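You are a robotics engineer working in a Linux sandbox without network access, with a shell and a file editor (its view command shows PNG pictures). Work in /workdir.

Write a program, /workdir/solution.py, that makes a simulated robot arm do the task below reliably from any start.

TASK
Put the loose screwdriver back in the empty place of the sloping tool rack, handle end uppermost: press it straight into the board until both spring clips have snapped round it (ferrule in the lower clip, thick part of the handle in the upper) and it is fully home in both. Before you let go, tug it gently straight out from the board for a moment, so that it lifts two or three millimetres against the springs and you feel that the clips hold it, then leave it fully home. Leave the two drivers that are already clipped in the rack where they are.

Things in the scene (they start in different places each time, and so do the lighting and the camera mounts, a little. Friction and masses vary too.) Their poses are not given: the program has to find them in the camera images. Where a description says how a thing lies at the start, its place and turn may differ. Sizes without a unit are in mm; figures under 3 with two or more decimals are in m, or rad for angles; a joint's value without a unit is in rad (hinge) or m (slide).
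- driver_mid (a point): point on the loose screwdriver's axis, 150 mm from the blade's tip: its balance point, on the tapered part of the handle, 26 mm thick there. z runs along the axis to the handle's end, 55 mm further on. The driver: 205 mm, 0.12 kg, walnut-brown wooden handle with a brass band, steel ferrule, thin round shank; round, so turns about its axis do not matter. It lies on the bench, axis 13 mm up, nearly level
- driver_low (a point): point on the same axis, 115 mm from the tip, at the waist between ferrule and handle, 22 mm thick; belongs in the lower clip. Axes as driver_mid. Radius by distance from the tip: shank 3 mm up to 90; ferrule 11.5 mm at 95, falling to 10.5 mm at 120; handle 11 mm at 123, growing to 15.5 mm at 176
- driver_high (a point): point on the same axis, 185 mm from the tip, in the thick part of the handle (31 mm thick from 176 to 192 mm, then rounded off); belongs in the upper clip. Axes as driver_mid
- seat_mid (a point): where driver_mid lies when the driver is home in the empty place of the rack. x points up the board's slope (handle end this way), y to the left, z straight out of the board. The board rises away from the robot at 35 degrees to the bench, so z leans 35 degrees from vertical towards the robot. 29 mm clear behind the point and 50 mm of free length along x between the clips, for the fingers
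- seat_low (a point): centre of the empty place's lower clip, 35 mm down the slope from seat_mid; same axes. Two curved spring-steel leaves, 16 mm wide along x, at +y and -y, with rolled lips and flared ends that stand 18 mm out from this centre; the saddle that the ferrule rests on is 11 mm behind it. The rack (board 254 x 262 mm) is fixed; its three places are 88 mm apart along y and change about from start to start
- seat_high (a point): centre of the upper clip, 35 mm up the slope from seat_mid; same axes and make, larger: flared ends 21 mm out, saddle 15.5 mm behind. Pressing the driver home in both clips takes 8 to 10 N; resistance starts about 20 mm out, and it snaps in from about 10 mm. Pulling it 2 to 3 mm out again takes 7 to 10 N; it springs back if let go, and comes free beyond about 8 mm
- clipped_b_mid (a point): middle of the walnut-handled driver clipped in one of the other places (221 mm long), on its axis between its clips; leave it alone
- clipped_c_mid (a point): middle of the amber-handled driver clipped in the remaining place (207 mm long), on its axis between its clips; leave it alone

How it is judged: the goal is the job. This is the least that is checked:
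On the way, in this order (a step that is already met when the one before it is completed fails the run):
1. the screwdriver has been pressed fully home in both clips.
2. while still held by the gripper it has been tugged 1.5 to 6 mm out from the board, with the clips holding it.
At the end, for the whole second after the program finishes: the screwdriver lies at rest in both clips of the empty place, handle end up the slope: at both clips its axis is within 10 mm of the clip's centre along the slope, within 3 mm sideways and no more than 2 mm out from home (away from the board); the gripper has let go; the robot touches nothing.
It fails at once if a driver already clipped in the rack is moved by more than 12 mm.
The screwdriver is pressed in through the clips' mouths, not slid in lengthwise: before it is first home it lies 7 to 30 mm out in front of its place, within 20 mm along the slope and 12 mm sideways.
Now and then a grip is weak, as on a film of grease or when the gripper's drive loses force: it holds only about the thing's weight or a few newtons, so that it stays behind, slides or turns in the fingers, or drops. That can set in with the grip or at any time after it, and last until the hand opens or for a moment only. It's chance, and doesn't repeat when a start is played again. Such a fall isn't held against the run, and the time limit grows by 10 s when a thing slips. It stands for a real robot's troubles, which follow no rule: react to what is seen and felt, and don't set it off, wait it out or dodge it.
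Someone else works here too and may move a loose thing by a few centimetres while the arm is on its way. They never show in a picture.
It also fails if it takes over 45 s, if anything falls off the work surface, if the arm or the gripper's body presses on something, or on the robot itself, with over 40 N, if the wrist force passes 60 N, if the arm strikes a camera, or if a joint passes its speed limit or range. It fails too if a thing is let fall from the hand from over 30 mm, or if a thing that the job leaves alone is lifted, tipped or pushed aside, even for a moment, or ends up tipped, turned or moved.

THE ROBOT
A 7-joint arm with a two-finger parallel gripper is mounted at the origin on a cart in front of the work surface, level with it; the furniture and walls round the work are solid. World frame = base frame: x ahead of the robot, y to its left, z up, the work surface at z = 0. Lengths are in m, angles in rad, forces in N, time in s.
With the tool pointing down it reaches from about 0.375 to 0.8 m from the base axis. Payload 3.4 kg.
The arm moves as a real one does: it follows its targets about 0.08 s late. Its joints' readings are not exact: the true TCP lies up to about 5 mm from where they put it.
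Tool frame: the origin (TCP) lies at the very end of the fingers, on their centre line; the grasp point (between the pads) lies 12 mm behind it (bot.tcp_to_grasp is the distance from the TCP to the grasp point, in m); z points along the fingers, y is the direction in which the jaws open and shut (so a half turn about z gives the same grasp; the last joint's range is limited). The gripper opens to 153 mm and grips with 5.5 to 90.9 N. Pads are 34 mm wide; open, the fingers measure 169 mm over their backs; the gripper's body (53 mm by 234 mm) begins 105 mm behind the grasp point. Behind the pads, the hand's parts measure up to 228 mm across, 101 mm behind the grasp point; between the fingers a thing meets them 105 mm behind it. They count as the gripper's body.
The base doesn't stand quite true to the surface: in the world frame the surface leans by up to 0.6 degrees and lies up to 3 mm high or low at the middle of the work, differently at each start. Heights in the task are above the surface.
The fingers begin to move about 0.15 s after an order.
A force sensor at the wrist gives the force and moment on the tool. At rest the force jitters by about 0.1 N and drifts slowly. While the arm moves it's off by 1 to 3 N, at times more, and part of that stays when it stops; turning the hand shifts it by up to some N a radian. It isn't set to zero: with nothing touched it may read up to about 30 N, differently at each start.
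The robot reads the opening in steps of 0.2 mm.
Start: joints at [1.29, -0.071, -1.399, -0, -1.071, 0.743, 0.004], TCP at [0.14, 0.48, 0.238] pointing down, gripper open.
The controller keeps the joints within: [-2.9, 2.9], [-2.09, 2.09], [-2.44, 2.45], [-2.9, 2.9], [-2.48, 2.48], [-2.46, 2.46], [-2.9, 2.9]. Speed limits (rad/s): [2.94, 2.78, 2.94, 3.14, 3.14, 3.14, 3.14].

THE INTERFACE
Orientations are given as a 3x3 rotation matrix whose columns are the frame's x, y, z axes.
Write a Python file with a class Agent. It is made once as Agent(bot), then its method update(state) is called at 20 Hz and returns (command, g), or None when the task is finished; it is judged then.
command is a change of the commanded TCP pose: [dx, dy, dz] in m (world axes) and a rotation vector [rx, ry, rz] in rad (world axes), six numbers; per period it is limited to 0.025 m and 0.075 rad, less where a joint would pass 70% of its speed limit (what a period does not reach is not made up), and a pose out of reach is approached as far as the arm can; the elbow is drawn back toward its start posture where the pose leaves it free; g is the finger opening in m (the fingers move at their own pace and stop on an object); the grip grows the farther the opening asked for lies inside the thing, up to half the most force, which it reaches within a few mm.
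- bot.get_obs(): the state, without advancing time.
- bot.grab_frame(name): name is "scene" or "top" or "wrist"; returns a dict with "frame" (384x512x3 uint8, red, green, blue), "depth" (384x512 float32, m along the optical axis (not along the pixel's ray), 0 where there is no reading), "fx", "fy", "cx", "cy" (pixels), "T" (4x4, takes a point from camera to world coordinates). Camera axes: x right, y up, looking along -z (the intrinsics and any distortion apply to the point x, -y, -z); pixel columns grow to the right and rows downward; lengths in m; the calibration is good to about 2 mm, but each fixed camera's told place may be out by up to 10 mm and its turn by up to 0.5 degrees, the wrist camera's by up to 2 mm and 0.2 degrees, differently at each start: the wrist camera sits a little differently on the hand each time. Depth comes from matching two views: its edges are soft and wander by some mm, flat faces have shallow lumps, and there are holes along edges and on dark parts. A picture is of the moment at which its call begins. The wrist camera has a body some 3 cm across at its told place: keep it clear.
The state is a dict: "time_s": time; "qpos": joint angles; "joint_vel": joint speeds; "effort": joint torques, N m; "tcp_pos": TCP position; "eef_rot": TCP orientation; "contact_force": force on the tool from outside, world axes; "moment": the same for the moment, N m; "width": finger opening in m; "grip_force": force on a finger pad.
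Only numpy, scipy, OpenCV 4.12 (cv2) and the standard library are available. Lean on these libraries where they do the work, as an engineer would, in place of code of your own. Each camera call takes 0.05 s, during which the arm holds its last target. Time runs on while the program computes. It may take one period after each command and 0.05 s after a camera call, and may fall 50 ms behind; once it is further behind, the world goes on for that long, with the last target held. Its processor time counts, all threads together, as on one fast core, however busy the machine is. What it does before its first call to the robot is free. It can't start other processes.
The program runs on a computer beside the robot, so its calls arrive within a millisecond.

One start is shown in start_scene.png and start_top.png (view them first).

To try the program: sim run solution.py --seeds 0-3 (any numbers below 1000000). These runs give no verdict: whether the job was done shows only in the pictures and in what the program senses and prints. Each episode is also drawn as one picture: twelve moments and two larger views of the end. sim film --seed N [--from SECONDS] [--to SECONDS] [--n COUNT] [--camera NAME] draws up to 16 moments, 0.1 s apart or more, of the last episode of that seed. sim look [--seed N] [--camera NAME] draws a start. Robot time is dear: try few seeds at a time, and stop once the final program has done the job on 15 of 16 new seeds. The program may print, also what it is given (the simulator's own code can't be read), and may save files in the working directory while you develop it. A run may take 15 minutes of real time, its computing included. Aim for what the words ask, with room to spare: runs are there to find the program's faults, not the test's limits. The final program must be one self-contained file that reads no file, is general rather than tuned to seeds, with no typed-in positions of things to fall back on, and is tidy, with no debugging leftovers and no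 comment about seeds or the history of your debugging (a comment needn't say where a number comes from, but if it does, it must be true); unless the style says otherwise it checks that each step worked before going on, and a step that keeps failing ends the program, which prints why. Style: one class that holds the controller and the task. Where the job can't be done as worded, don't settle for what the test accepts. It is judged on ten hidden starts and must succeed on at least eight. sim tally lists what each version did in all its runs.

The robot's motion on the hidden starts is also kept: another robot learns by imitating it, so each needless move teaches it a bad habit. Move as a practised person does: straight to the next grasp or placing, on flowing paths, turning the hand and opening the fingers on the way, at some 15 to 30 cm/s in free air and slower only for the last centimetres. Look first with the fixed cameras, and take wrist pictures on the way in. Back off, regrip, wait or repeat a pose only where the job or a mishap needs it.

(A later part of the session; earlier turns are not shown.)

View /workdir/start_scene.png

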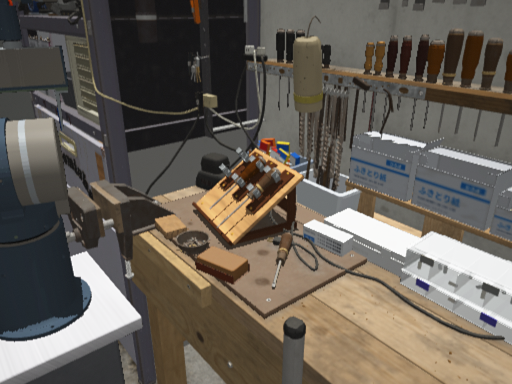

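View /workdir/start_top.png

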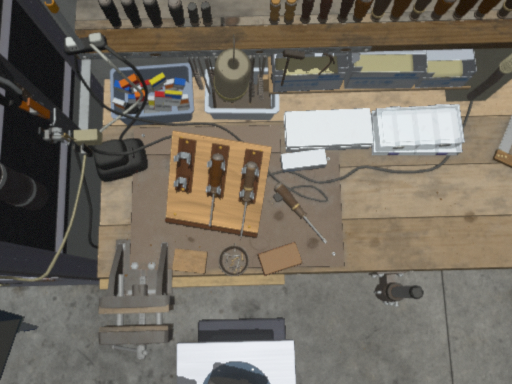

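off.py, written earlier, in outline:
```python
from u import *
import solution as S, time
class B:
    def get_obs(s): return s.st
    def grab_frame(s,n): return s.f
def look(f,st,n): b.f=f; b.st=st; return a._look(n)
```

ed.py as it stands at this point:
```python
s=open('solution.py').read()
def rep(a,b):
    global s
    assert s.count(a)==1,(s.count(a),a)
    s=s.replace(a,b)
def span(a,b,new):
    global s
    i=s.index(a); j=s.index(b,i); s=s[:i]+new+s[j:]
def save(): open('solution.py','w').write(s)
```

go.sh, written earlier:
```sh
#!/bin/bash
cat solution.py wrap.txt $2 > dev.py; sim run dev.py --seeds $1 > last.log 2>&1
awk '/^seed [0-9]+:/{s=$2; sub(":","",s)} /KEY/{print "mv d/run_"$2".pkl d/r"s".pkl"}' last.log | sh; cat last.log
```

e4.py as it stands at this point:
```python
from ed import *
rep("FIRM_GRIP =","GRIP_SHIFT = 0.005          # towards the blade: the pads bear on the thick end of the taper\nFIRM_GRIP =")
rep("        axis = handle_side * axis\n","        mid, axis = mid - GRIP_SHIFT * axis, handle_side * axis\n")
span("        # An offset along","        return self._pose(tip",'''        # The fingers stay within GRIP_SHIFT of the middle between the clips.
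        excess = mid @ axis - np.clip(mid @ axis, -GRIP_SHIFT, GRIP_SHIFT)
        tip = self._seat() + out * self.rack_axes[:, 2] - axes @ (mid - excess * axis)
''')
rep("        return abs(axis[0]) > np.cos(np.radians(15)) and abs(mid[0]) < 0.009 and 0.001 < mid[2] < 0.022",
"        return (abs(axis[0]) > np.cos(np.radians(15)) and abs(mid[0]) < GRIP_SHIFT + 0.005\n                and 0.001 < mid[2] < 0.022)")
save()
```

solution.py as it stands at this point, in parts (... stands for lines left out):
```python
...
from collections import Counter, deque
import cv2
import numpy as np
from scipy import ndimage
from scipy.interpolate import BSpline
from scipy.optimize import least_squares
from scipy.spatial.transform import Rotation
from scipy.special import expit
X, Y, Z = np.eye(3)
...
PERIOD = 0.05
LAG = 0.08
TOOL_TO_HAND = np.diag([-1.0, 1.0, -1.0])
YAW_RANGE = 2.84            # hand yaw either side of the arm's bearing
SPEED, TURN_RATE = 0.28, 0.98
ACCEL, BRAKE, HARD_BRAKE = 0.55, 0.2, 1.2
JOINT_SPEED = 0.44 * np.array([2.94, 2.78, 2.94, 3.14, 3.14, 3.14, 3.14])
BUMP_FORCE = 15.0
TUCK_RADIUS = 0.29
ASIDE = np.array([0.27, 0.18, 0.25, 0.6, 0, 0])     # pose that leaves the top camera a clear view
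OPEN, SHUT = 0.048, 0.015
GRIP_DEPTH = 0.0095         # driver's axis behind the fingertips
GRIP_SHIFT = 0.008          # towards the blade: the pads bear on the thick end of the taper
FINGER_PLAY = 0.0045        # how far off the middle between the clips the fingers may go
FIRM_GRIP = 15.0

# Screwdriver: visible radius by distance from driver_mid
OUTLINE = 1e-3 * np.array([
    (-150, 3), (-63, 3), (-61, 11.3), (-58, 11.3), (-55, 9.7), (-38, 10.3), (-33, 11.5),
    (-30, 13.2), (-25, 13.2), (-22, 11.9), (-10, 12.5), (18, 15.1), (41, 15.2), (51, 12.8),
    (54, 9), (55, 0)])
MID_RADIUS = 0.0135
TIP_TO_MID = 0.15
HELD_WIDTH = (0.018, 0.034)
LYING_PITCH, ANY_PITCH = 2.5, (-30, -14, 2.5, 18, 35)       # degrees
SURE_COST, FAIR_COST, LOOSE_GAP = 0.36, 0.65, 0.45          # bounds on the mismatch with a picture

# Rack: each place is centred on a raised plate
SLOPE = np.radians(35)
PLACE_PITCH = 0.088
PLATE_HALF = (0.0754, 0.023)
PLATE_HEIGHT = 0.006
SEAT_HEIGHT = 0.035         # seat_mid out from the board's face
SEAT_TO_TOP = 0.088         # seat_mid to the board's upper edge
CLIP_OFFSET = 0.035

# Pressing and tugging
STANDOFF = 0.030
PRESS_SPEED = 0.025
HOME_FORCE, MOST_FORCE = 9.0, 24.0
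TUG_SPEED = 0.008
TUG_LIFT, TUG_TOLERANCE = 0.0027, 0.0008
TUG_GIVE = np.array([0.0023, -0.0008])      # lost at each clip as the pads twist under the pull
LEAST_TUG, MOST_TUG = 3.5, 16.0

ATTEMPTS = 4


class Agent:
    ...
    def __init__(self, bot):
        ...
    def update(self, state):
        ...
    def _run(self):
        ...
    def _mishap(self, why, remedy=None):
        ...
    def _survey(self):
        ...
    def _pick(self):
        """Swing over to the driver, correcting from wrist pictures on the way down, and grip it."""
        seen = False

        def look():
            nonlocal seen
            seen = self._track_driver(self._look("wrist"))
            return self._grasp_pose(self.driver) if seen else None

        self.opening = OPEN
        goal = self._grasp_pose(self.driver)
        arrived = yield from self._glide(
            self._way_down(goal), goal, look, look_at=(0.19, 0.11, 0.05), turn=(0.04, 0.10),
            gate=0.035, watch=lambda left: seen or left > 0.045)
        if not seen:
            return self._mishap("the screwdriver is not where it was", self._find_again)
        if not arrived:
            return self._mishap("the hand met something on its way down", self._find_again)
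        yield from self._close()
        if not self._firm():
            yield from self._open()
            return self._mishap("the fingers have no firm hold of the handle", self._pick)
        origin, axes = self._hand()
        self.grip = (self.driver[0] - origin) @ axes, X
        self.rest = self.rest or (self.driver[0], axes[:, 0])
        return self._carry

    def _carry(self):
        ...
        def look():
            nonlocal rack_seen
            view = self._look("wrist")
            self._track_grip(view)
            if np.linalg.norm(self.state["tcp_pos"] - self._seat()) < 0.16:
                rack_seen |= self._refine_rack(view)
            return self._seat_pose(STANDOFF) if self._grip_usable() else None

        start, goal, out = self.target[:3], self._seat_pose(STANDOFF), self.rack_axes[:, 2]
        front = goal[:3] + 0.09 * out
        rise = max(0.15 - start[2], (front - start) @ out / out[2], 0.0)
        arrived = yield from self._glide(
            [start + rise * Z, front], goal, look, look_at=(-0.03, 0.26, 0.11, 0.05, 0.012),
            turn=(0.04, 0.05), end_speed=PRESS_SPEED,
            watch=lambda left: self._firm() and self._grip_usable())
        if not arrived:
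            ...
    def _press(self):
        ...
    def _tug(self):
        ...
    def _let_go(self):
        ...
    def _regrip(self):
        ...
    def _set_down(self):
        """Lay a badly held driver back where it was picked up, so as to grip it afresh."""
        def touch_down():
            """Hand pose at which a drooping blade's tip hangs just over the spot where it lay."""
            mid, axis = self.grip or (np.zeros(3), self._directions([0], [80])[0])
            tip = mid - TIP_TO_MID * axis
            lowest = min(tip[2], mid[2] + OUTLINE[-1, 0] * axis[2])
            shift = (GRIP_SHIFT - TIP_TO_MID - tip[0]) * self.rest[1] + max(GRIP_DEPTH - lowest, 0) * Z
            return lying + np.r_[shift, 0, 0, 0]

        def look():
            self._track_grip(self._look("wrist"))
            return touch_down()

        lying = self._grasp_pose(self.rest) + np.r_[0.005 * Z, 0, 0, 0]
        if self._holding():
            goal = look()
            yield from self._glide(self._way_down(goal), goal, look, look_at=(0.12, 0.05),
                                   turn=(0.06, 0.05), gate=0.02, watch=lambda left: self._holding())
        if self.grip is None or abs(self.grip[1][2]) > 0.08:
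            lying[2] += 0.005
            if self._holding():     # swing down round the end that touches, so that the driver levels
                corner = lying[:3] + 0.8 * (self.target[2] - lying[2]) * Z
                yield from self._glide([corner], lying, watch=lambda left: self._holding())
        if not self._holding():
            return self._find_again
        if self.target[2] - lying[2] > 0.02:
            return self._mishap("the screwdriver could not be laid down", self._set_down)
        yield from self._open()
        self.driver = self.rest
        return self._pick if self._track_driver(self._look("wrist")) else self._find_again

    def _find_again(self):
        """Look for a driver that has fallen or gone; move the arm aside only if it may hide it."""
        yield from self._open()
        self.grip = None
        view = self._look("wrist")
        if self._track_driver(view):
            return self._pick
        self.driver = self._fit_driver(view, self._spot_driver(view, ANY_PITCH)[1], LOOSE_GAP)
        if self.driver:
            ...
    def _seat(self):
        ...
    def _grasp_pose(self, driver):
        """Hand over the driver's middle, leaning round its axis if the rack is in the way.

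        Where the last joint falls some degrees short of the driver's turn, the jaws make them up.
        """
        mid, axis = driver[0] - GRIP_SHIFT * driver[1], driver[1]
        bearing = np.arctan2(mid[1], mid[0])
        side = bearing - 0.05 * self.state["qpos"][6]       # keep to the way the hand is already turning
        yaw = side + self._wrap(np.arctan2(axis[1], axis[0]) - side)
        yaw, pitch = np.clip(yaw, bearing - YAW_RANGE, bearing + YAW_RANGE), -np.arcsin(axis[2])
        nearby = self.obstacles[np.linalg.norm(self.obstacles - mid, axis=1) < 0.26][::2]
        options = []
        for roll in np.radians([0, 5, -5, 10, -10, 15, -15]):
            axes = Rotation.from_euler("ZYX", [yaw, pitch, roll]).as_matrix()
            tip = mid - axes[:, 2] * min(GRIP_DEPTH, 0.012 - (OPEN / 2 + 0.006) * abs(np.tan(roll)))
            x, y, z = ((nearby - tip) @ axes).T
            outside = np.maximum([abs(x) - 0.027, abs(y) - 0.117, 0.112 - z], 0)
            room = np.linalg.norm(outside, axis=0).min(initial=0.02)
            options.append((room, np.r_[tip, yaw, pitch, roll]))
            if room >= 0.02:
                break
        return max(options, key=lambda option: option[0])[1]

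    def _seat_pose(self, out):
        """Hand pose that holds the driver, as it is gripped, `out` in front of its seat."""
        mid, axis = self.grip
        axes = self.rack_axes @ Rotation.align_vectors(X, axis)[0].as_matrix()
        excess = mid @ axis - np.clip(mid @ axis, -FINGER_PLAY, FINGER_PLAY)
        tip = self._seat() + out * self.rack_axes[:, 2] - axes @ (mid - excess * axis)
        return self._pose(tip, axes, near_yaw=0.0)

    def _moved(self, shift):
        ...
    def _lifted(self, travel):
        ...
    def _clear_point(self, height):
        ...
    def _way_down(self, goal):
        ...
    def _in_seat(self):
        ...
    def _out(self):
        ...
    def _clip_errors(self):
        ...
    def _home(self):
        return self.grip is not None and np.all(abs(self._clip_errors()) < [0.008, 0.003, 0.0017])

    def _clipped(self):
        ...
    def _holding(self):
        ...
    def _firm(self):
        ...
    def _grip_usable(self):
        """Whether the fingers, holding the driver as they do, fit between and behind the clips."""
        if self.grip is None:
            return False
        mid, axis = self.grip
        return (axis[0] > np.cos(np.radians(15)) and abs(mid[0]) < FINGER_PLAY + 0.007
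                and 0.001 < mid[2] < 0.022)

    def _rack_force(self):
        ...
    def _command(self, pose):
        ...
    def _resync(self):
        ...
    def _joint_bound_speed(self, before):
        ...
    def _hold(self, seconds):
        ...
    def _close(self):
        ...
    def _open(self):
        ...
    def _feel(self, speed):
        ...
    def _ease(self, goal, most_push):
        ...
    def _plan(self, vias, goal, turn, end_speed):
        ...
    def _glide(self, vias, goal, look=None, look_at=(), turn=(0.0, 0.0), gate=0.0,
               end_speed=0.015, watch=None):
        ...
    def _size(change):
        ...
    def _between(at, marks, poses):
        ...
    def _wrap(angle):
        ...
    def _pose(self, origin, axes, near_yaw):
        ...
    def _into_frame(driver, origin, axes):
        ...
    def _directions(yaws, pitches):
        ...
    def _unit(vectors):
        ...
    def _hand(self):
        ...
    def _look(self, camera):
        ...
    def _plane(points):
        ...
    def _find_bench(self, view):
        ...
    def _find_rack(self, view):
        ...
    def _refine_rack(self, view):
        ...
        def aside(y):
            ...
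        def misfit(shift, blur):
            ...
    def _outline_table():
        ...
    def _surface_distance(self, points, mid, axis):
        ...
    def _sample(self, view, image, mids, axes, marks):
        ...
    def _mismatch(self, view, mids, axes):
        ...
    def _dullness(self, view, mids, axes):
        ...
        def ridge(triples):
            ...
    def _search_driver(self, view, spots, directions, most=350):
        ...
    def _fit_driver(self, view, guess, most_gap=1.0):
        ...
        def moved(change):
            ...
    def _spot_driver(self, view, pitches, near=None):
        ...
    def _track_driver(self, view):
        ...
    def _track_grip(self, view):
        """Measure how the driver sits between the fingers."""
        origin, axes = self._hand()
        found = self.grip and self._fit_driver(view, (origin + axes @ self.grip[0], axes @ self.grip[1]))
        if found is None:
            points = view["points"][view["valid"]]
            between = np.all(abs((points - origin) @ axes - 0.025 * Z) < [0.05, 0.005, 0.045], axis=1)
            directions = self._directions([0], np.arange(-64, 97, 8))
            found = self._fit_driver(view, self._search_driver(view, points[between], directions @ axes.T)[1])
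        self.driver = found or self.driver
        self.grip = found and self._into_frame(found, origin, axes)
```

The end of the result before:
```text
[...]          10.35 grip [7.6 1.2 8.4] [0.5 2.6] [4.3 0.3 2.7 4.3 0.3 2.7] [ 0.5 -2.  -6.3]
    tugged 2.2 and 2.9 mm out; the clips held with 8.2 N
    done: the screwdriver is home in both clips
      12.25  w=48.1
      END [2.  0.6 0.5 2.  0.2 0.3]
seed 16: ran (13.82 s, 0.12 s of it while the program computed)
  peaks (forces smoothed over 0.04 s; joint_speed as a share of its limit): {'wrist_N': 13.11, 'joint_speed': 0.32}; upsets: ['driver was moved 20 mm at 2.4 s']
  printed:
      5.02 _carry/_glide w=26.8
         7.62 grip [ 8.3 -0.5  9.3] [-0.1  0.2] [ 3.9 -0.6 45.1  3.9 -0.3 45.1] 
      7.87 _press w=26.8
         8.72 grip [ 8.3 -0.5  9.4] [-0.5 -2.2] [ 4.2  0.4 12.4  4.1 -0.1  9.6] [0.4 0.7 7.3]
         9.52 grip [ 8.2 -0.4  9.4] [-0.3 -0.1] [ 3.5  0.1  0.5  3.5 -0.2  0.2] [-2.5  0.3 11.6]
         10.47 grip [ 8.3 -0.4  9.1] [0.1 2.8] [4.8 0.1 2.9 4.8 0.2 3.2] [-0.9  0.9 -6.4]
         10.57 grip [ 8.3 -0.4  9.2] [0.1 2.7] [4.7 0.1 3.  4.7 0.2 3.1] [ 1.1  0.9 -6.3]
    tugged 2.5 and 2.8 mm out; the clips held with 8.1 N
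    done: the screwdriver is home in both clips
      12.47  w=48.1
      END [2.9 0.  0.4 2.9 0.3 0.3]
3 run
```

```bash
cd /workdir; cat > j.py <<'E'
from off import *
import sys
for n in sys.argv[1:]:
    log,fr=pickle.load(open(f'd/r{n}.pkl','rb')); print('seed',n)
    i=[k for k,l in enumerate(log) if l[0]['grip_force']>1][0]
    for st,t,ph,x in log[i-1:i+8]: print('  %.2f w %.2f g %.2f'%(st['time_s'],st['width']*1e3,st['grip_force']),(st['tcp_pos']-log[i][0]['tcp_pos'])@st['eef_rot']*[-1e3,1e3,-1e3],(st['contact_force']-log[i-1][0]['contact_force'])@st['eef_rot']*[-1,1,-1])
    print('  ',[(round(l[0]['time_s'],2),round(l[0]['width']*1e3,1)) for p,l in zip(log,log[1:]) if l[0]['grip_force']>1 and abs(p[0]['width']-l[0]['width'])>.0003])
    a.grip=(np.array([.008,0,.009]),S.X)
    for f in [f for f in fr if 'carry' in str(f['ph'])][:3]:
        a._track_grip(look(f,f['st'],'wrist')); print('    ',*sh(a.grip))
E
python3 j.py 4 12 11 14
```

```text
seed 4
  4.42 w 48.05 g 0.79 [ 0.03 -0.02  0.31] [-0.  0. -0.]
  4.47 w 48.05 g 6.15 [-0.  0. -0.] [ 2.41  0.5  10.91]
  4.53 w 48.05 g 5.15 [-0.01 -0.    0.01] [2.9  0.75 9.12]
  4.58 w 48.05 g 4.83 [-0.02 -0.01  0.03] [3.07 1.32 8.69]
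  4.62 w 43.24 g 1.52 [-0.1   0.27 -0.  ] [0.4  2.77 1.83]
  4.67 w 34.26 g 0.00 [-0.46  0.02 -0.01] [-0.1  -0.02 -1.26]
  4.72 w 27.28 g 45.37 [-0.6  -0.22 -0.02] [-0.   -0.26 -1.62]
  4.78 w 27.28 g 45.30 [-0.58 -0.25 -0.05] [-0.28  0.18 -0.95]
  4.83 w 27.28 g 45.31 [-0.58 -0.24 -0.09] [-0.32  0.11  0.05]
   [(4.62, 43.2), (4.72, 27.3), (4.92, 26.2), (6.97, 34.3), (7.03, 27.1)]
     [12.47 -0.65  7.46] [ 0.48 -0.8 ]
     [12.47 -0.64  7.5 ] [ 0.61 -0.87]
     [ 8.76 -0.75  7.88] [ 0.86 -0.04]
seed 12
  4.40 w 34.26 g 0.00 [ 0.04  0.09 -0.01] [-0.  0. -0.]
  4.45 w 27.12 g 45.40 [-0.  0. -0.] [ 0.09  0.4  -0.04]
  4.50 w 27.12 g 45.32 [-0.02 -0.01  0.  ] [ 0.28  0.54 -0.14]
  4.55 w 27.12 g 45.32 [-0.01 -0.   -0.  ] [ 0.25  0.49 -0.29]
  4.60 w 27.12 g 45.33 [-0.02 -0.03  0.15] [-0.28  0.25 -1.87]
  4.65 w 27.12 g 45.33 [0.29 0.59 1.22] [-0.17  0.42 -2.78]
  4.70 w 27.12 g 45.33 [0.86 1.65 3.87] [-0.24  0.13 -2.34]
  4.75 w 27.12 g 45.33 [1.31 2.21 8.45] [-0.16  0.75 -3.18]
  4.80 w 27.12 g 45.33 [ 1.62  2.04 14.97] [-0.24  0.78 -3.29]
   [(4.45, 27.1), (7.2, 25.6), (12.3, 27.4)]
     [ 7.76 -0.36  9.11] [-0.48  0.15]
     [ 7.94 -0.44  9.11] [-0.25  0.14]
     [ 7.65 -0.49  9.16] [-0.35  0.08]
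seed 11
  5.31 w 34.26 g 0.00 [-0.03 -0.11 -0.02] [-0.  0. -0.]
  5.36 w 26.81 g 45.42 [-0.  0. -0.] [-0.08 -0.18  0.17]
  5.41 w 26.81 g 45.32 [ 0.02 -0.01  0.  ] [-0.06 -0.43  0.48]
  5.46 w 26.81 g 45.32 [0.02 0.   0.01] [-0.32 -0.46  0.16]
  5.51 w 26.81 g 45.32 [0.04 0.02 0.17] [-0.55  0.18 -1.88]
  5.56 w 26.81 g 45.32 [-0.02 -0.7   1.28] [-0.65  0.37 -2.11]
  5.61 w 26.81 g 45.32 [-0.07 -1.86  3.95] [-0.26 -0.95 -2.32]
  5.66 w 26.81 g 45.32 [ 0.13 -2.43  8.58] [-0.97 -0.34 -3.92]
  5.71 w 26.81 g 45.32 [ 0.57 -2.3  15.09] [ 1.02 -0.82 -3.27]
   [(5.36, 26.8)]
     [ 8.89 -1.56  8.53] [-0.37 -0.17]
     [ 8.86 -1.53  8.52] [-0.61 -0.09]
     [ 8.93 -1.59  8.52] [-0.34 -0.05]
seed 14
  4.70 w 34.26 g 0.00 [-0.06  0.04 -0.01] [-0.  0. -0.]
  4.75 w 26.97 g 45.42 [-0.  0. -0.] [-0.16 -0.47 -0.1 ]
  4.80 w 26.97 g 45.32 [ 0.01 -0.03  0.01] [ 0.02  0.33 -0.63]
  4.85 w 26.97 g 45.32 [-0.   -0.02 -0.  ] [ 0.31 -0.18 -0.34]
  4.90 w 26.97 g 45.32 [ 0.01 -0.01  0.16] [ 0.22 -0.18 -1.97]
  4.95 w 26.97 g 45.33 [-0.45  0.55  1.23] [ 0.06  0.01 -3.17]
  5.00 w 26.97 g 45.33 [-1.11  1.49  3.87] [-1.22  0.15 -3.19]
  5.05 w 26.97 g 45.33 [-1.2   1.97  8.47] [-0.29 -0.49 -4.48]
  5.10 w 26.97 g 45.33 [-0.62  1.97 14.97] [ 1.15 -0.87 -2.74]
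   [(4.75, 27.0)]
     [ 8.08 -1.04  9.22] [-0.36  0.03]
     [ 8.19 -1.1   9.29] [-0.66 -0.14]
     [ 8.09 -0.99  9.33] [-0.45 -0.13]
```

```bash
cd /workdir; cat > e8.py <<'E'
from ed import *
rep("GRIP_SHIFT = 0.008 ","GRIP_SHIFT = 0.005 ")
rep("GRIP_DEPTH = 0.0095","GRIP_DEPTH = 0.0085")
rep("min(GRIP_DEPTH, 0.012 - (OPEN / 2 + 0.006)","min(GRIP_DEPTH, 0.0105 - (OPEN / 2 + 0.006)")
rep("[0, 5, -5, 10, -10, 15, -15]","[0, 4, -4, 8, -8, 12, -12]")
rep("np.clip(mid @ axis, -FINGER_PLAY","np.clip(mid @ axis - SEAT_SHIFT, -FINGER_PLAY")
rep("STANDOFF = 0.030\n","STANDOFF = 0.030\nSEAT_SHIFT = 0.003          # up the slope, so that the lower clip is all on the ferrule\n")
rep("abs(mid[0]) < FINGER_PLAY + 0.007","-FINGER_PLAY < mid[0] < FINGER_PLAY + 0.007")
rep("HELD_WIDTH = (0.018, 0.034)","HELD_WIDTH = (0.003, 0.034)")
rep("OPEN, SHUT = 0.048, 0.015","OPEN, SHUT = 0.048, 0.0")
rep("[0.008, 0.003, 0.0017]","[0.009, 0.003, 0.0017]")
rep("[0.0023, -0.0008]","[0.0026, -0.0009]")
rep("abs((points - origin) @ axes - 0.025 * Z) < [0.05, 0.005, 0.045]","abs((points - origin) @ axes) < [0.07, 0.005, 0.07]")
rep("np.arange(-64, 97, 8)","np.arange(-96, 97, 8)")
rep("        if not arrived:\n            return self._mishap(\"the hand met","        if not arrived and self.target[2] > self._grasp_pose(self.driver)[2] + 0.003:\n            return self._mishap(\"the hand met")
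span("        def touch_down():","        if not self._holding():",'''        lying = self._grasp_pose(self.rest) + np.r_[0.005 * Z, 0, 0, 0]
        along = np.r_[self.rest[1], 0, 0, 0]

        def look():
            """Hand pose at which the driver's lower end hangs just over the spot where it lay."""
            self._track_grip(self._look("wrist"))
            mid, axis = self.grip or (np.zeros(3), Z)
            end = OUTLINE[0 if axis[2] > 0 else -1, 0]
            x, _, z = mid + end * axis
            return lying + (GRIP_SHIFT + end - x) * along + np.r_[max(GRIP_DEPTH - z, 0) * Z, 0, 0, 0]

        if self._holding():
            goal = look()
            yield from self._glide(self._way_down(goal), goal, look, look_at=(0.12, 0.05),
                                   turn=(0.06, 0.05), gate=0.02, watch=lambda left: self._holding())
        if self._holding() and self.target[2] - lying[2] > 0.01:
            # Swing down round the end that touches, so that the driver levels in the fingers.
            slid = self.grip[0] @ self.grip[1] - GRIP_SHIFT if self.grip else 0.0
            level = lying + np.r_[0.005 * Z, 0, 0, 0] - slid * along
            corner = level[:3] + 0.8 * (self.target[2] - level[2]) * Z
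            yield from self._glide([corner], level, watch=lambda left: self._holding())
''')
save()
E
python3 e8.py
cat > f.txt <<'E'
class Agent(Agent):
    t0=None; over=False
    def update(s,st):
        if s.t0 is not None and not s.over and SPOOF: st=dict(st,grip_force=45.)
        return super().update(st)
    def _firm(s): return s._holding() if SPOOF else super()._firm()
    def fault(s,r):
        st=s.state
        if s.t0 is None and PH in s.ph and COND(s): s.t0=st['time_s']; s.w=st['width']; print('  FAULT',s.t0,st['tcp_pos']*1e3)
        if s.t0 is None or s.over: return r
        if r[1]>.04 or st['time_s']>s.t0+DUR: s.over=True; return r
        return r[0],s.w+DW
E
mk(){ echo "PH,COND,DW,DUR,SPOOF=$2" | cat f.txt - > $1; }
mk f1.txt "'carry',lambda s:s.target[2]>.07,.006,.25,0"
mk f2.txt "'carry',lambda s:s.target[2]>.15,.0003,99,1"
mk f3.txt "'press',lambda s:s._out()<.024,.0003,99,1"
mk f4.txt "'tug',lambda s:1,.0006,99,1"
F='rack True\|_close\|_hold\|drawn\|KEY\|_let_go\|_tug\|printed\|^1 run'
./go.sh 17 f1.txt | grep -v "$F"; ./go.sh 18 f2.txt | grep -v "$F"; ./go.sh 19 f3.txt | grep -v "$F"; ./go.sh 20 f4.txt | grep -v "$F"
```

```text
seed 17: ran (17.42 s, 0.17 s of it while the program computed)
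  peaks (forces smoothed over 0.04 s; joint_speed as a share of its limit): {'wrist_N': 17.53, 'joint_speed': 0.6}
      0.00 _pick/_glide w=152.8
         3.17 drv True [ 468.  -248.1    4.6] [45.5 -1. ] -> [ 483.1 -249.9   17.3] [46.9  3.6]
         3.47 drv True [ 483.1 -249.9   17.3] [46.9  3.6] -> [ 483.7 -250.6   17.3] [46.9  3.1]
         3.82 drv True [ 483.7 -250.6   17.3] [46.9  3.1] -> [ 482.9 -251.2   17. ] [46.6  3.5]
      4.82 _carry/_glide w=27.6
         5.17 grip [ 4.4 -0.5  7.9] [-0.5  0.2]  
      FAULT 5.1667 [ 478.6 -253.2   31.8]
    5.6 s: the screwdriver slipped or caught on the way
         5.62 grip None  
      5.62 _set_down/_glide w=33.5
      5.92 _find_again/_open w=0.5
         6.32 drv True [ 481.7 -250.7   40. ] [46.   3.7] -> [ 493.6 -235.5   17.7] [42.1  3. ]
      6.32 _pick/_glide w=43.6
         6.42 drv True [ 493.6 -235.5   17.7] [42.1  3. ] -> [ 493.3 -235.6   17.7] [41.8  2.9]
         6.87 drv True [ 493.3 -235.6   17.7] [41.8  2.9] -> [ 493.  -236.1   17.4] [42.2  3. ]
         7.22 drv True [ 493.  -236.1   17.4] [42.2  3. ] -> [ 493.3 -235.    16.9] [42.2  3.2]
      8.22 _carry/_glide w=27.9
         8.57 grip [ 4.2 -0.4  6.7] [-1.2  0.1]  
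         9.12 grip [ 4.2 -0.3  6.7] [-1.3  0.1]  
         9.72 grip [ 4.2 -0.4  6.8] [-1.2  0. ]  
         10.02 grip [ 4.3 -0.4  6.9] [-1.3  0. ]  
         10.37 grip [ 4.1 -0.4  6.8] [-1.2  0.1] [ 5.5 -4.5 49.7  5.5 -4.3 49.7] 
      10.67 _press w=27.9
         11.52 grip [ 4.2 -0.3  7.5] [-1.  -3.8] [ 4.6 -0.3 14.4  4.5  0.2  9.7] [0.3 1.2 8.3]
         11.62 grip [ 4.  -0.4  7.4] [-1.1 -2.9] [ 4.1 -0.5 11.6  4.  -0.1  7.9] [0.7 0.4 4.9]
         12.52 grip [ 4.2 -0.3  7. ] [-1.2 -0.5] [ 3.9 -0.5 -0.1  3.9 -0.2 -0.9] [-3.5  3.2 16. ]
         13.52 grip [ 4.2 -0.4  6.1] [-1.5  4.6] [ 4.4 -0.4  0.2  4.3 -0.5  2.2] [-0.8  2.3 -9.5]
         13.62 grip [ 4.3 -0.3  6.2] [-1.6  4.6] [ 4.4 -0.4  0.3  4.4 -0.6  2.2] [ 1.6  1.8 -9.5]
         13.72 grip [ 4.3 -0.3  6.2] [-1.7  4.2] [ 3.9 -0.3  0.9  3.9 -0.6  1.9] [-0.2  1.8 -6.6]
         13.82 grip [ 4.2 -0.2  6.3] [-1.7  3.6] [ 3.8 -0.1  1.8  3.8 -0.4  1.7] [-1.5  2.6 -6.8]
         13.92 grip [ 4.3 -0.3  6.2] [-1.5  3.9] [ 4.  -0.3  1.9  4.  -0.5  1.8] [-2.   2.6 -7. ]
    tugged 2.0 and 2.6 mm out; the clips held with 9.7 N
    done: the screwdriver is home in both clips
      16.02  w=48.1
      END [ 3.7 -0.2  0.1  3.7  0.4 -0.5]
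seed 18: stopped at 8.57 s: the force at the wrist passed 60 N (8.57 s, 0.58 s of it while the program computed)
  peaks (forces smoothed over 0.04 s; joint_speed as a share of its limit): {'wrist_N': 76.06, 'joint_speed': 0.39}; upsets: ['driver was moved 35 mm at 3.3 s']
      0.00 _pick/_glide w=152.8
         3.06 drv False [ 478.5 -204.     0.7] [77.1  1.9] -> [ 478.5 -204.     0.7] [77.1  1.9]
         3.36 drv False [ 478.5 -204.     0.7] [77.1  1.9] -> [ 478.5 -204.     0.7] [77.1  1.9]
         3.71 drv False [ 478.5 -204.     0.7] [77.1  1.9] -> [ 478.5 -204.     0.7] [77.1  1.9]
    3.8 s: the screwdriver is not where it was
      3.81 _find_again/_open w=48.1
         3.86 drv False [ 478.5 -204.     0.7] [77.1  1.9] -> [ 478.5 -204.     0.7] [77.1  1.9]
      3.86 _pick/_glide w=48.1
         7.28 drv True [ 387.7 -128.1   24.5] [-86.1  -3.3] -> [ 386.2 -128.4   24.6] [-86.   -3.4]
         7.88 drv True [ 386.2 -128.4   24.6] [-86.   -3.4] -> [ 386.3 -128.2   24.6] [-85.1  -3.5]
         8.23 drv True [ 386.3 -128.2   24.6] [-85.1  -3.5] -> [ 384.4 -128.7   24.6] [-85.4  -3.4]
seed 19: ran (19.26 s, 0.16 s of it while the program computed)
  peaks (forces smoothed over 0.04 s; joint_speed as a share of its limit): {'wrist_N': 17.87, 'joint_speed': 0.42}
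      0.00 _pick/_glide w=152.8
         3.20 drv True [ 520.4 -242.2    1.8] [2.2 3. ] -> [ 510.7 -251.2   14.1] [2.  3.8]
         3.50 drv True [ 510.7 -251.2   14.1] [2.  3.8] -> [ 510.9 -252.1   14.2] [1.8 3.6]
         3.85 drv True [ 510.9 -252.1   14.2] [1.8 3.6] -> [ 510.5 -252.2   14.2] [1.6 3.6]
      4.90 _carry/_glide w=27.4
         5.25 grip [5.1 0.4 8. ] [-0.1  0.2]  
         6.55 grip [5.1 0.3 8.1] [0.1 0.2]  
         7.10 grip [5.  0.4 8.1] [-0.   0.1]  
         7.45 grip [5.1 0.5 8.2] [0.  0.1]  
         7.80 grip [5.  0.4 8.1] [-0.1  0.1] [ 3.7 -1.5 47.1  3.7 -1.6 47. ] 
      8.05 _press w=27.4
      FAULT 8.4 [590.8 179.9 158.2]
         8.90 grip [5.  0.5 9.5] [-0.9 -9.1] [ 3.5  0.6 17.7  2.6 -0.5  6.5] [ 1.4 -0.3  2.6]
         9.00 grip [ 4.9  0.6 10. ] [ -1.3 -12.8] [ 3.7  0.9 18.2  1.9 -0.6  2.6] [1.  0.2 2.2]
         9.50 grip [5.  0.4 8.6] [ 0.2 -0.3] [ 2.7 -0.1  0.3  2.7  0.2 -0.1] [-0.5  0.8 17.3]
         10.50 grip [5.2 0.3 7.5] [0.5 5.9] [ 3.7 -0.3  0.4  3.6  0.3  4. ] [ 0.3  0.7 -4.2]
         10.60 grip [5.3 0.3 7.5] [0.5 5.8] [ 3.7 -0.3  0.4  3.6  0.4  3.8] [ 2.2  1.2 -3.2]
         10.70 grip [5.2 0.3 7.4] [0.6 6.2] [ 2.7 -0.3  0.4  2.6  0.6  3.7] [ 1.8  0.4 -5. ]
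         10.80 grip [5.2 0.2 7.2] [0.5 7.1] [ 2.8 -0.3  0.3  2.7  0.3  3.9] [-1.2  1.  -4.3]
         10.90 grip [5.3 0.3 7.2] [0.5 7.4] [ 3.2 -0.3  0.4  3.2  0.4  3.8] [-0.8  1.1 -3.9]
         11.00 grip [5.3 0.3 7.2] [0.7 7.9] [ 3.5 -0.4  0.4  3.4  0.4  3.8] [-0.3  0.9 -4.4]
         11.10 grip [5.4 0.3 7. ] [0.6 8.5] [ 3.7 -0.4  0.4  3.6  0.4  3.8] [ 0.2  0.8 -4.4]
         11.20 grip [5.3 0.3 7. ] [0.5 9. ] [ 3.7 -0.3  0.4  3.6  0.3  3.9] [ 0.6  1.  -4.6]
         11.30 grip [5.4 0.4 6.8] [0.4 9.6] [ 3.8 -0.1  0.4  3.7  0.4  3.9] [ 0.9  1.2 -5.2]
         11.40 grip [5.3 0.4 6.7] [ 0.6 10.2] [ 3.6 -0.2  0.3  3.5  0.5  3.9] [ 1.2  1.1 -5.3]
         11.50 grip [5.2 0.2 6.7] [ 0.6 10.8] [ 3.5 -0.4  0.4  3.4  0.4  4. ] [ 0.5  0.8 -4.1]
         11.60 grip [5.3 0.3 6.6] [ 0.5 11.4] [ 3.6 -0.2  0.3  3.5  0.4  4. ] [ 0.8  0.9 -3.8]
    13.5 s: the tug did not lift the screwdriver evenly against the springs
      13.50 _regrip/_open w=28.1
         13.75 grip [ 4.9 -0.   8. ] [-0.2  0.4] [3.4 0.2 0.6 3.4 0.1 0. ] [0.8 0.5 1.7]
      13.75 _regrip/_glide w=41.4
         14.40 grip [5.3 0.5 8.8] [-0.2  0.5] [3.5 0.4 0.5 3.5 0.2 0.1] [-0.  -0.8  1.2]
      14.40 _press w=27.1
         14.60 grip [5.2 0.4 8.9] [-0.4  0.5] [ 3.4  0.4  0.5  3.4 -0.   0. ] [-0.6 -0.4  9.1]
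         15.60 grip [5.  0.4 8.5] [0.  2.6] [3.3 0.2 3.3 3.3 0.2 1.9] [ 1.2  0.2 -7.8]
         15.70 grip [5.3 0.3 8.5] [-0.1  2.3] [3.6 0.1 3.5 3.6 0.  1.7] [ 1.4  0.2 -5.7]
         15.80 grip [5.3 0.4 8.6] [0.1 2.3] [ 3.6 -0.1  3.5  3.6 -0.   1.8] [ 1.1  1.  -6. ]
         15.90 grip [5.1 0.4 8.6] [-0.2  2.1] [ 3.3 -0.   3.5  3.3 -0.2  1.9] [ 1.9  1.3 -6.6]
         16.00 grip [5.  0.3 8.5] [-0.1  2. ] [ 3.  -0.1  3.6  3.  -0.2  2. ] [ 1.6  1.3 -6.8]
    tugged 3.1 and 2.0 mm out; the clips held with 7.9 N
    done: the screwdriver is home in both clips
      17.85  w=48.1
      END [2.8 0.1 0.4 2.8 0.2 0.2]
seed 20: ran (19.68 s, 0.18 s of it while the program computed)
  peaks (forces smoothed over 0.04 s; joint_speed as a share of its limit): {'wrist_N': 18.5, 'joint_speed': 0.6}; upsets: ['driver was moved 26 mm at 3.0 s']
      0.00 _pick/_glide w=152.8
         2.97 drv True [ 464.  -201.7   21.9] [116.8   5.3] -> [ 473.3 -189.9   17.8] [116.9   2.3]
         3.32 drv True [ 473.3 -189.9   17.8] [116.9   2.3] -> [ 451.  -174.6   16.8] [116.3   2.1]
         3.72 drv True [ 451.  -174.6   16.8] [116.3   2.1] -> [ 450.8 -174.7   16.9] [116.3   2.2]
      4.72 _carry/_glide w=27.4
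         5.07 grip [ 5.4 -0.8  7.7] [-0.5 -0.1]  
         5.82 grip [ 5.4 -0.7  7.7] [-0.5 -0.2]  
         7.12 grip [ 5.5 -0.7  7.7] [-0.6 -0.3]  
         7.62 grip [ 5.5 -0.7  7.8] [-0.7 -0.1]  
         7.97 grip [ 5.3 -0.6  7.8] [-0.6 -0.2] [ 4.3 -0.7 48.   4.3 -0.7 48.1] 
      8.22 _press w=27.4
         9.07 grip [ 5.4 -0.7  7.9] [-0.7 -2.1] [ 4.   0.  12.7  4.   0.  10.4] [ 0.4 -0.6  5.9]
         9.92 grip [ 5.2 -0.7  7.9] [-0.7 -0.6] [ 3.1 -0.   0.4  3.1  0.   0. ] [-2.5 -2.  11.3]
      FAULT 9.9167 [590.9  46.1 139.7]
         10.92 grip [ 5.3 -0.8  6.8] [-0.   5.6] [ 3.8 -0.3  0.3  3.7  0.5  4. ] [-0.7 -1.8 -3.5]
         11.02 grip [ 5.5 -0.8  6.8] [0.  5.8] [ 3.9 -0.4  0.2  3.8  0.5  4. ] [ 2.4 -1.7 -3.5]
         11.12 grip [ 5.3 -0.8  6.7] [-0.   6.4] [ 3.1 -0.3  0.2  3.   0.6  4.1] [ 0.9 -2.4 -3.6]
         11.22 grip [ 5.4 -0.7  6.6] [-0.  7.] [ 3.3 -0.2  0.3  3.2  0.6  4.1] [-0.8 -1.6 -3.2]
         11.32 grip [ 5.3 -0.8  6.5] [0.1 7.6] [ 3.3 -0.4  0.2  3.2  0.5  3.9] [-0.9 -1.9 -2.4]
         11.42 grip [ 5.4 -0.7  6.4] [0.1 8.1] [ 3.4 -0.4  0.1  3.3  0.6  3.8] [-0.5 -1.9 -3. ]
         11.52 grip [ 5.5 -0.7  6.3] [0.1 8.6] [ 3.5 -0.4  0.1  3.4  0.6  3.8] [-0.2 -1.4 -3.8]
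         11.62 grip [ 5.3 -0.8  6.2] [0.2 9.2] [ 3.3 -0.5  0.2  3.2  0.6  3.8] [-0.3 -1.6 -4.1]
         11.72 grip [ 5.5 -0.9  6. ] [ 0.3 10. ] [ 3.6 -0.7  0.   3.5  0.5  4. ] [ 0.  -0.8 -4. ]
         11.82 grip [ 5.3 -0.8  5.9] [ 0.3 10.7] [ 3.5 -0.5 -0.   3.3  0.7  4.1] [-0.4 -0.5 -4.5]
         11.92 grip [ 5.5 -0.7  5.8] [ 0.4 11.2] [ 3.6 -0.5  0.   3.5  0.8  4.1] [-0.6 -0.8 -5.4]
    13.8 s: the tug did not lift the screwdriver evenly against the springs
      13.77 _regrip/_open w=28.2
         14.02 grip [ 5.4 -1.1  7.6] [-1.   0.7] [ 3.1 -0.1  0.4  3.1 -0.5  0.2] [ 0.5 -0.4  1. ]
      14.02 _regrip/_glide w=41.5
         14.67 grip [ 5.1 -0.7  8.7] [-0.5  0.6] [3.2 0.1 0.5 3.2 0.5 0.2] [ 0.5 -2.  -0.1]
      14.67 _press w=27.3
         14.97 grip [ 5.  -0.7  8.7] [-0.7  0.6] [ 3.1  0.1  0.3  3.1  0.1 -0. ] [-2.2 -0.7 11.7]
         15.97 grip [ 5.  -0.7  8.2] [-0.4  3.8] [ 3.2 -0.1  2.   3.2  0.3  2. ] [-0.1 -1.6 -8.7]
         16.07 grip [ 5.2 -0.7  8.3] [-0.4  3.7] [ 3.4 -0.1  2.1  3.4  0.3  2. ] [ 0.9 -1.6 -8.9]
         16.17 grip [ 5.3 -0.7  8.2] [-0.3  3.7] [ 3.5 -0.2  2.1  3.5  0.3  2. ] [ 1.6 -1.4 -8.9]
         16.27 grip [ 5.2 -0.8  8.3] [-0.3  3.7] [ 3.2 -0.2  2.2  3.2  0.3  2.1] [ 1.5 -1.7 -9.8]
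         16.37 grip [ 5.  -0.8  8.3] [-0.2  3.2] [ 3.  -0.4  2.9  3.   0.3  2.1] [ 0.4 -1.9 -7.9]
    tugged 2.6 and 2.1 mm out; the clips held with 9.1 N
    done: the screwdriver is home in both clips
      18.27  w=48.1
      END [2.  0.3 0.4 2.  0.2 0.2]
mv: cannot stat 'd/run_634403.pkl': No such file or directory
```

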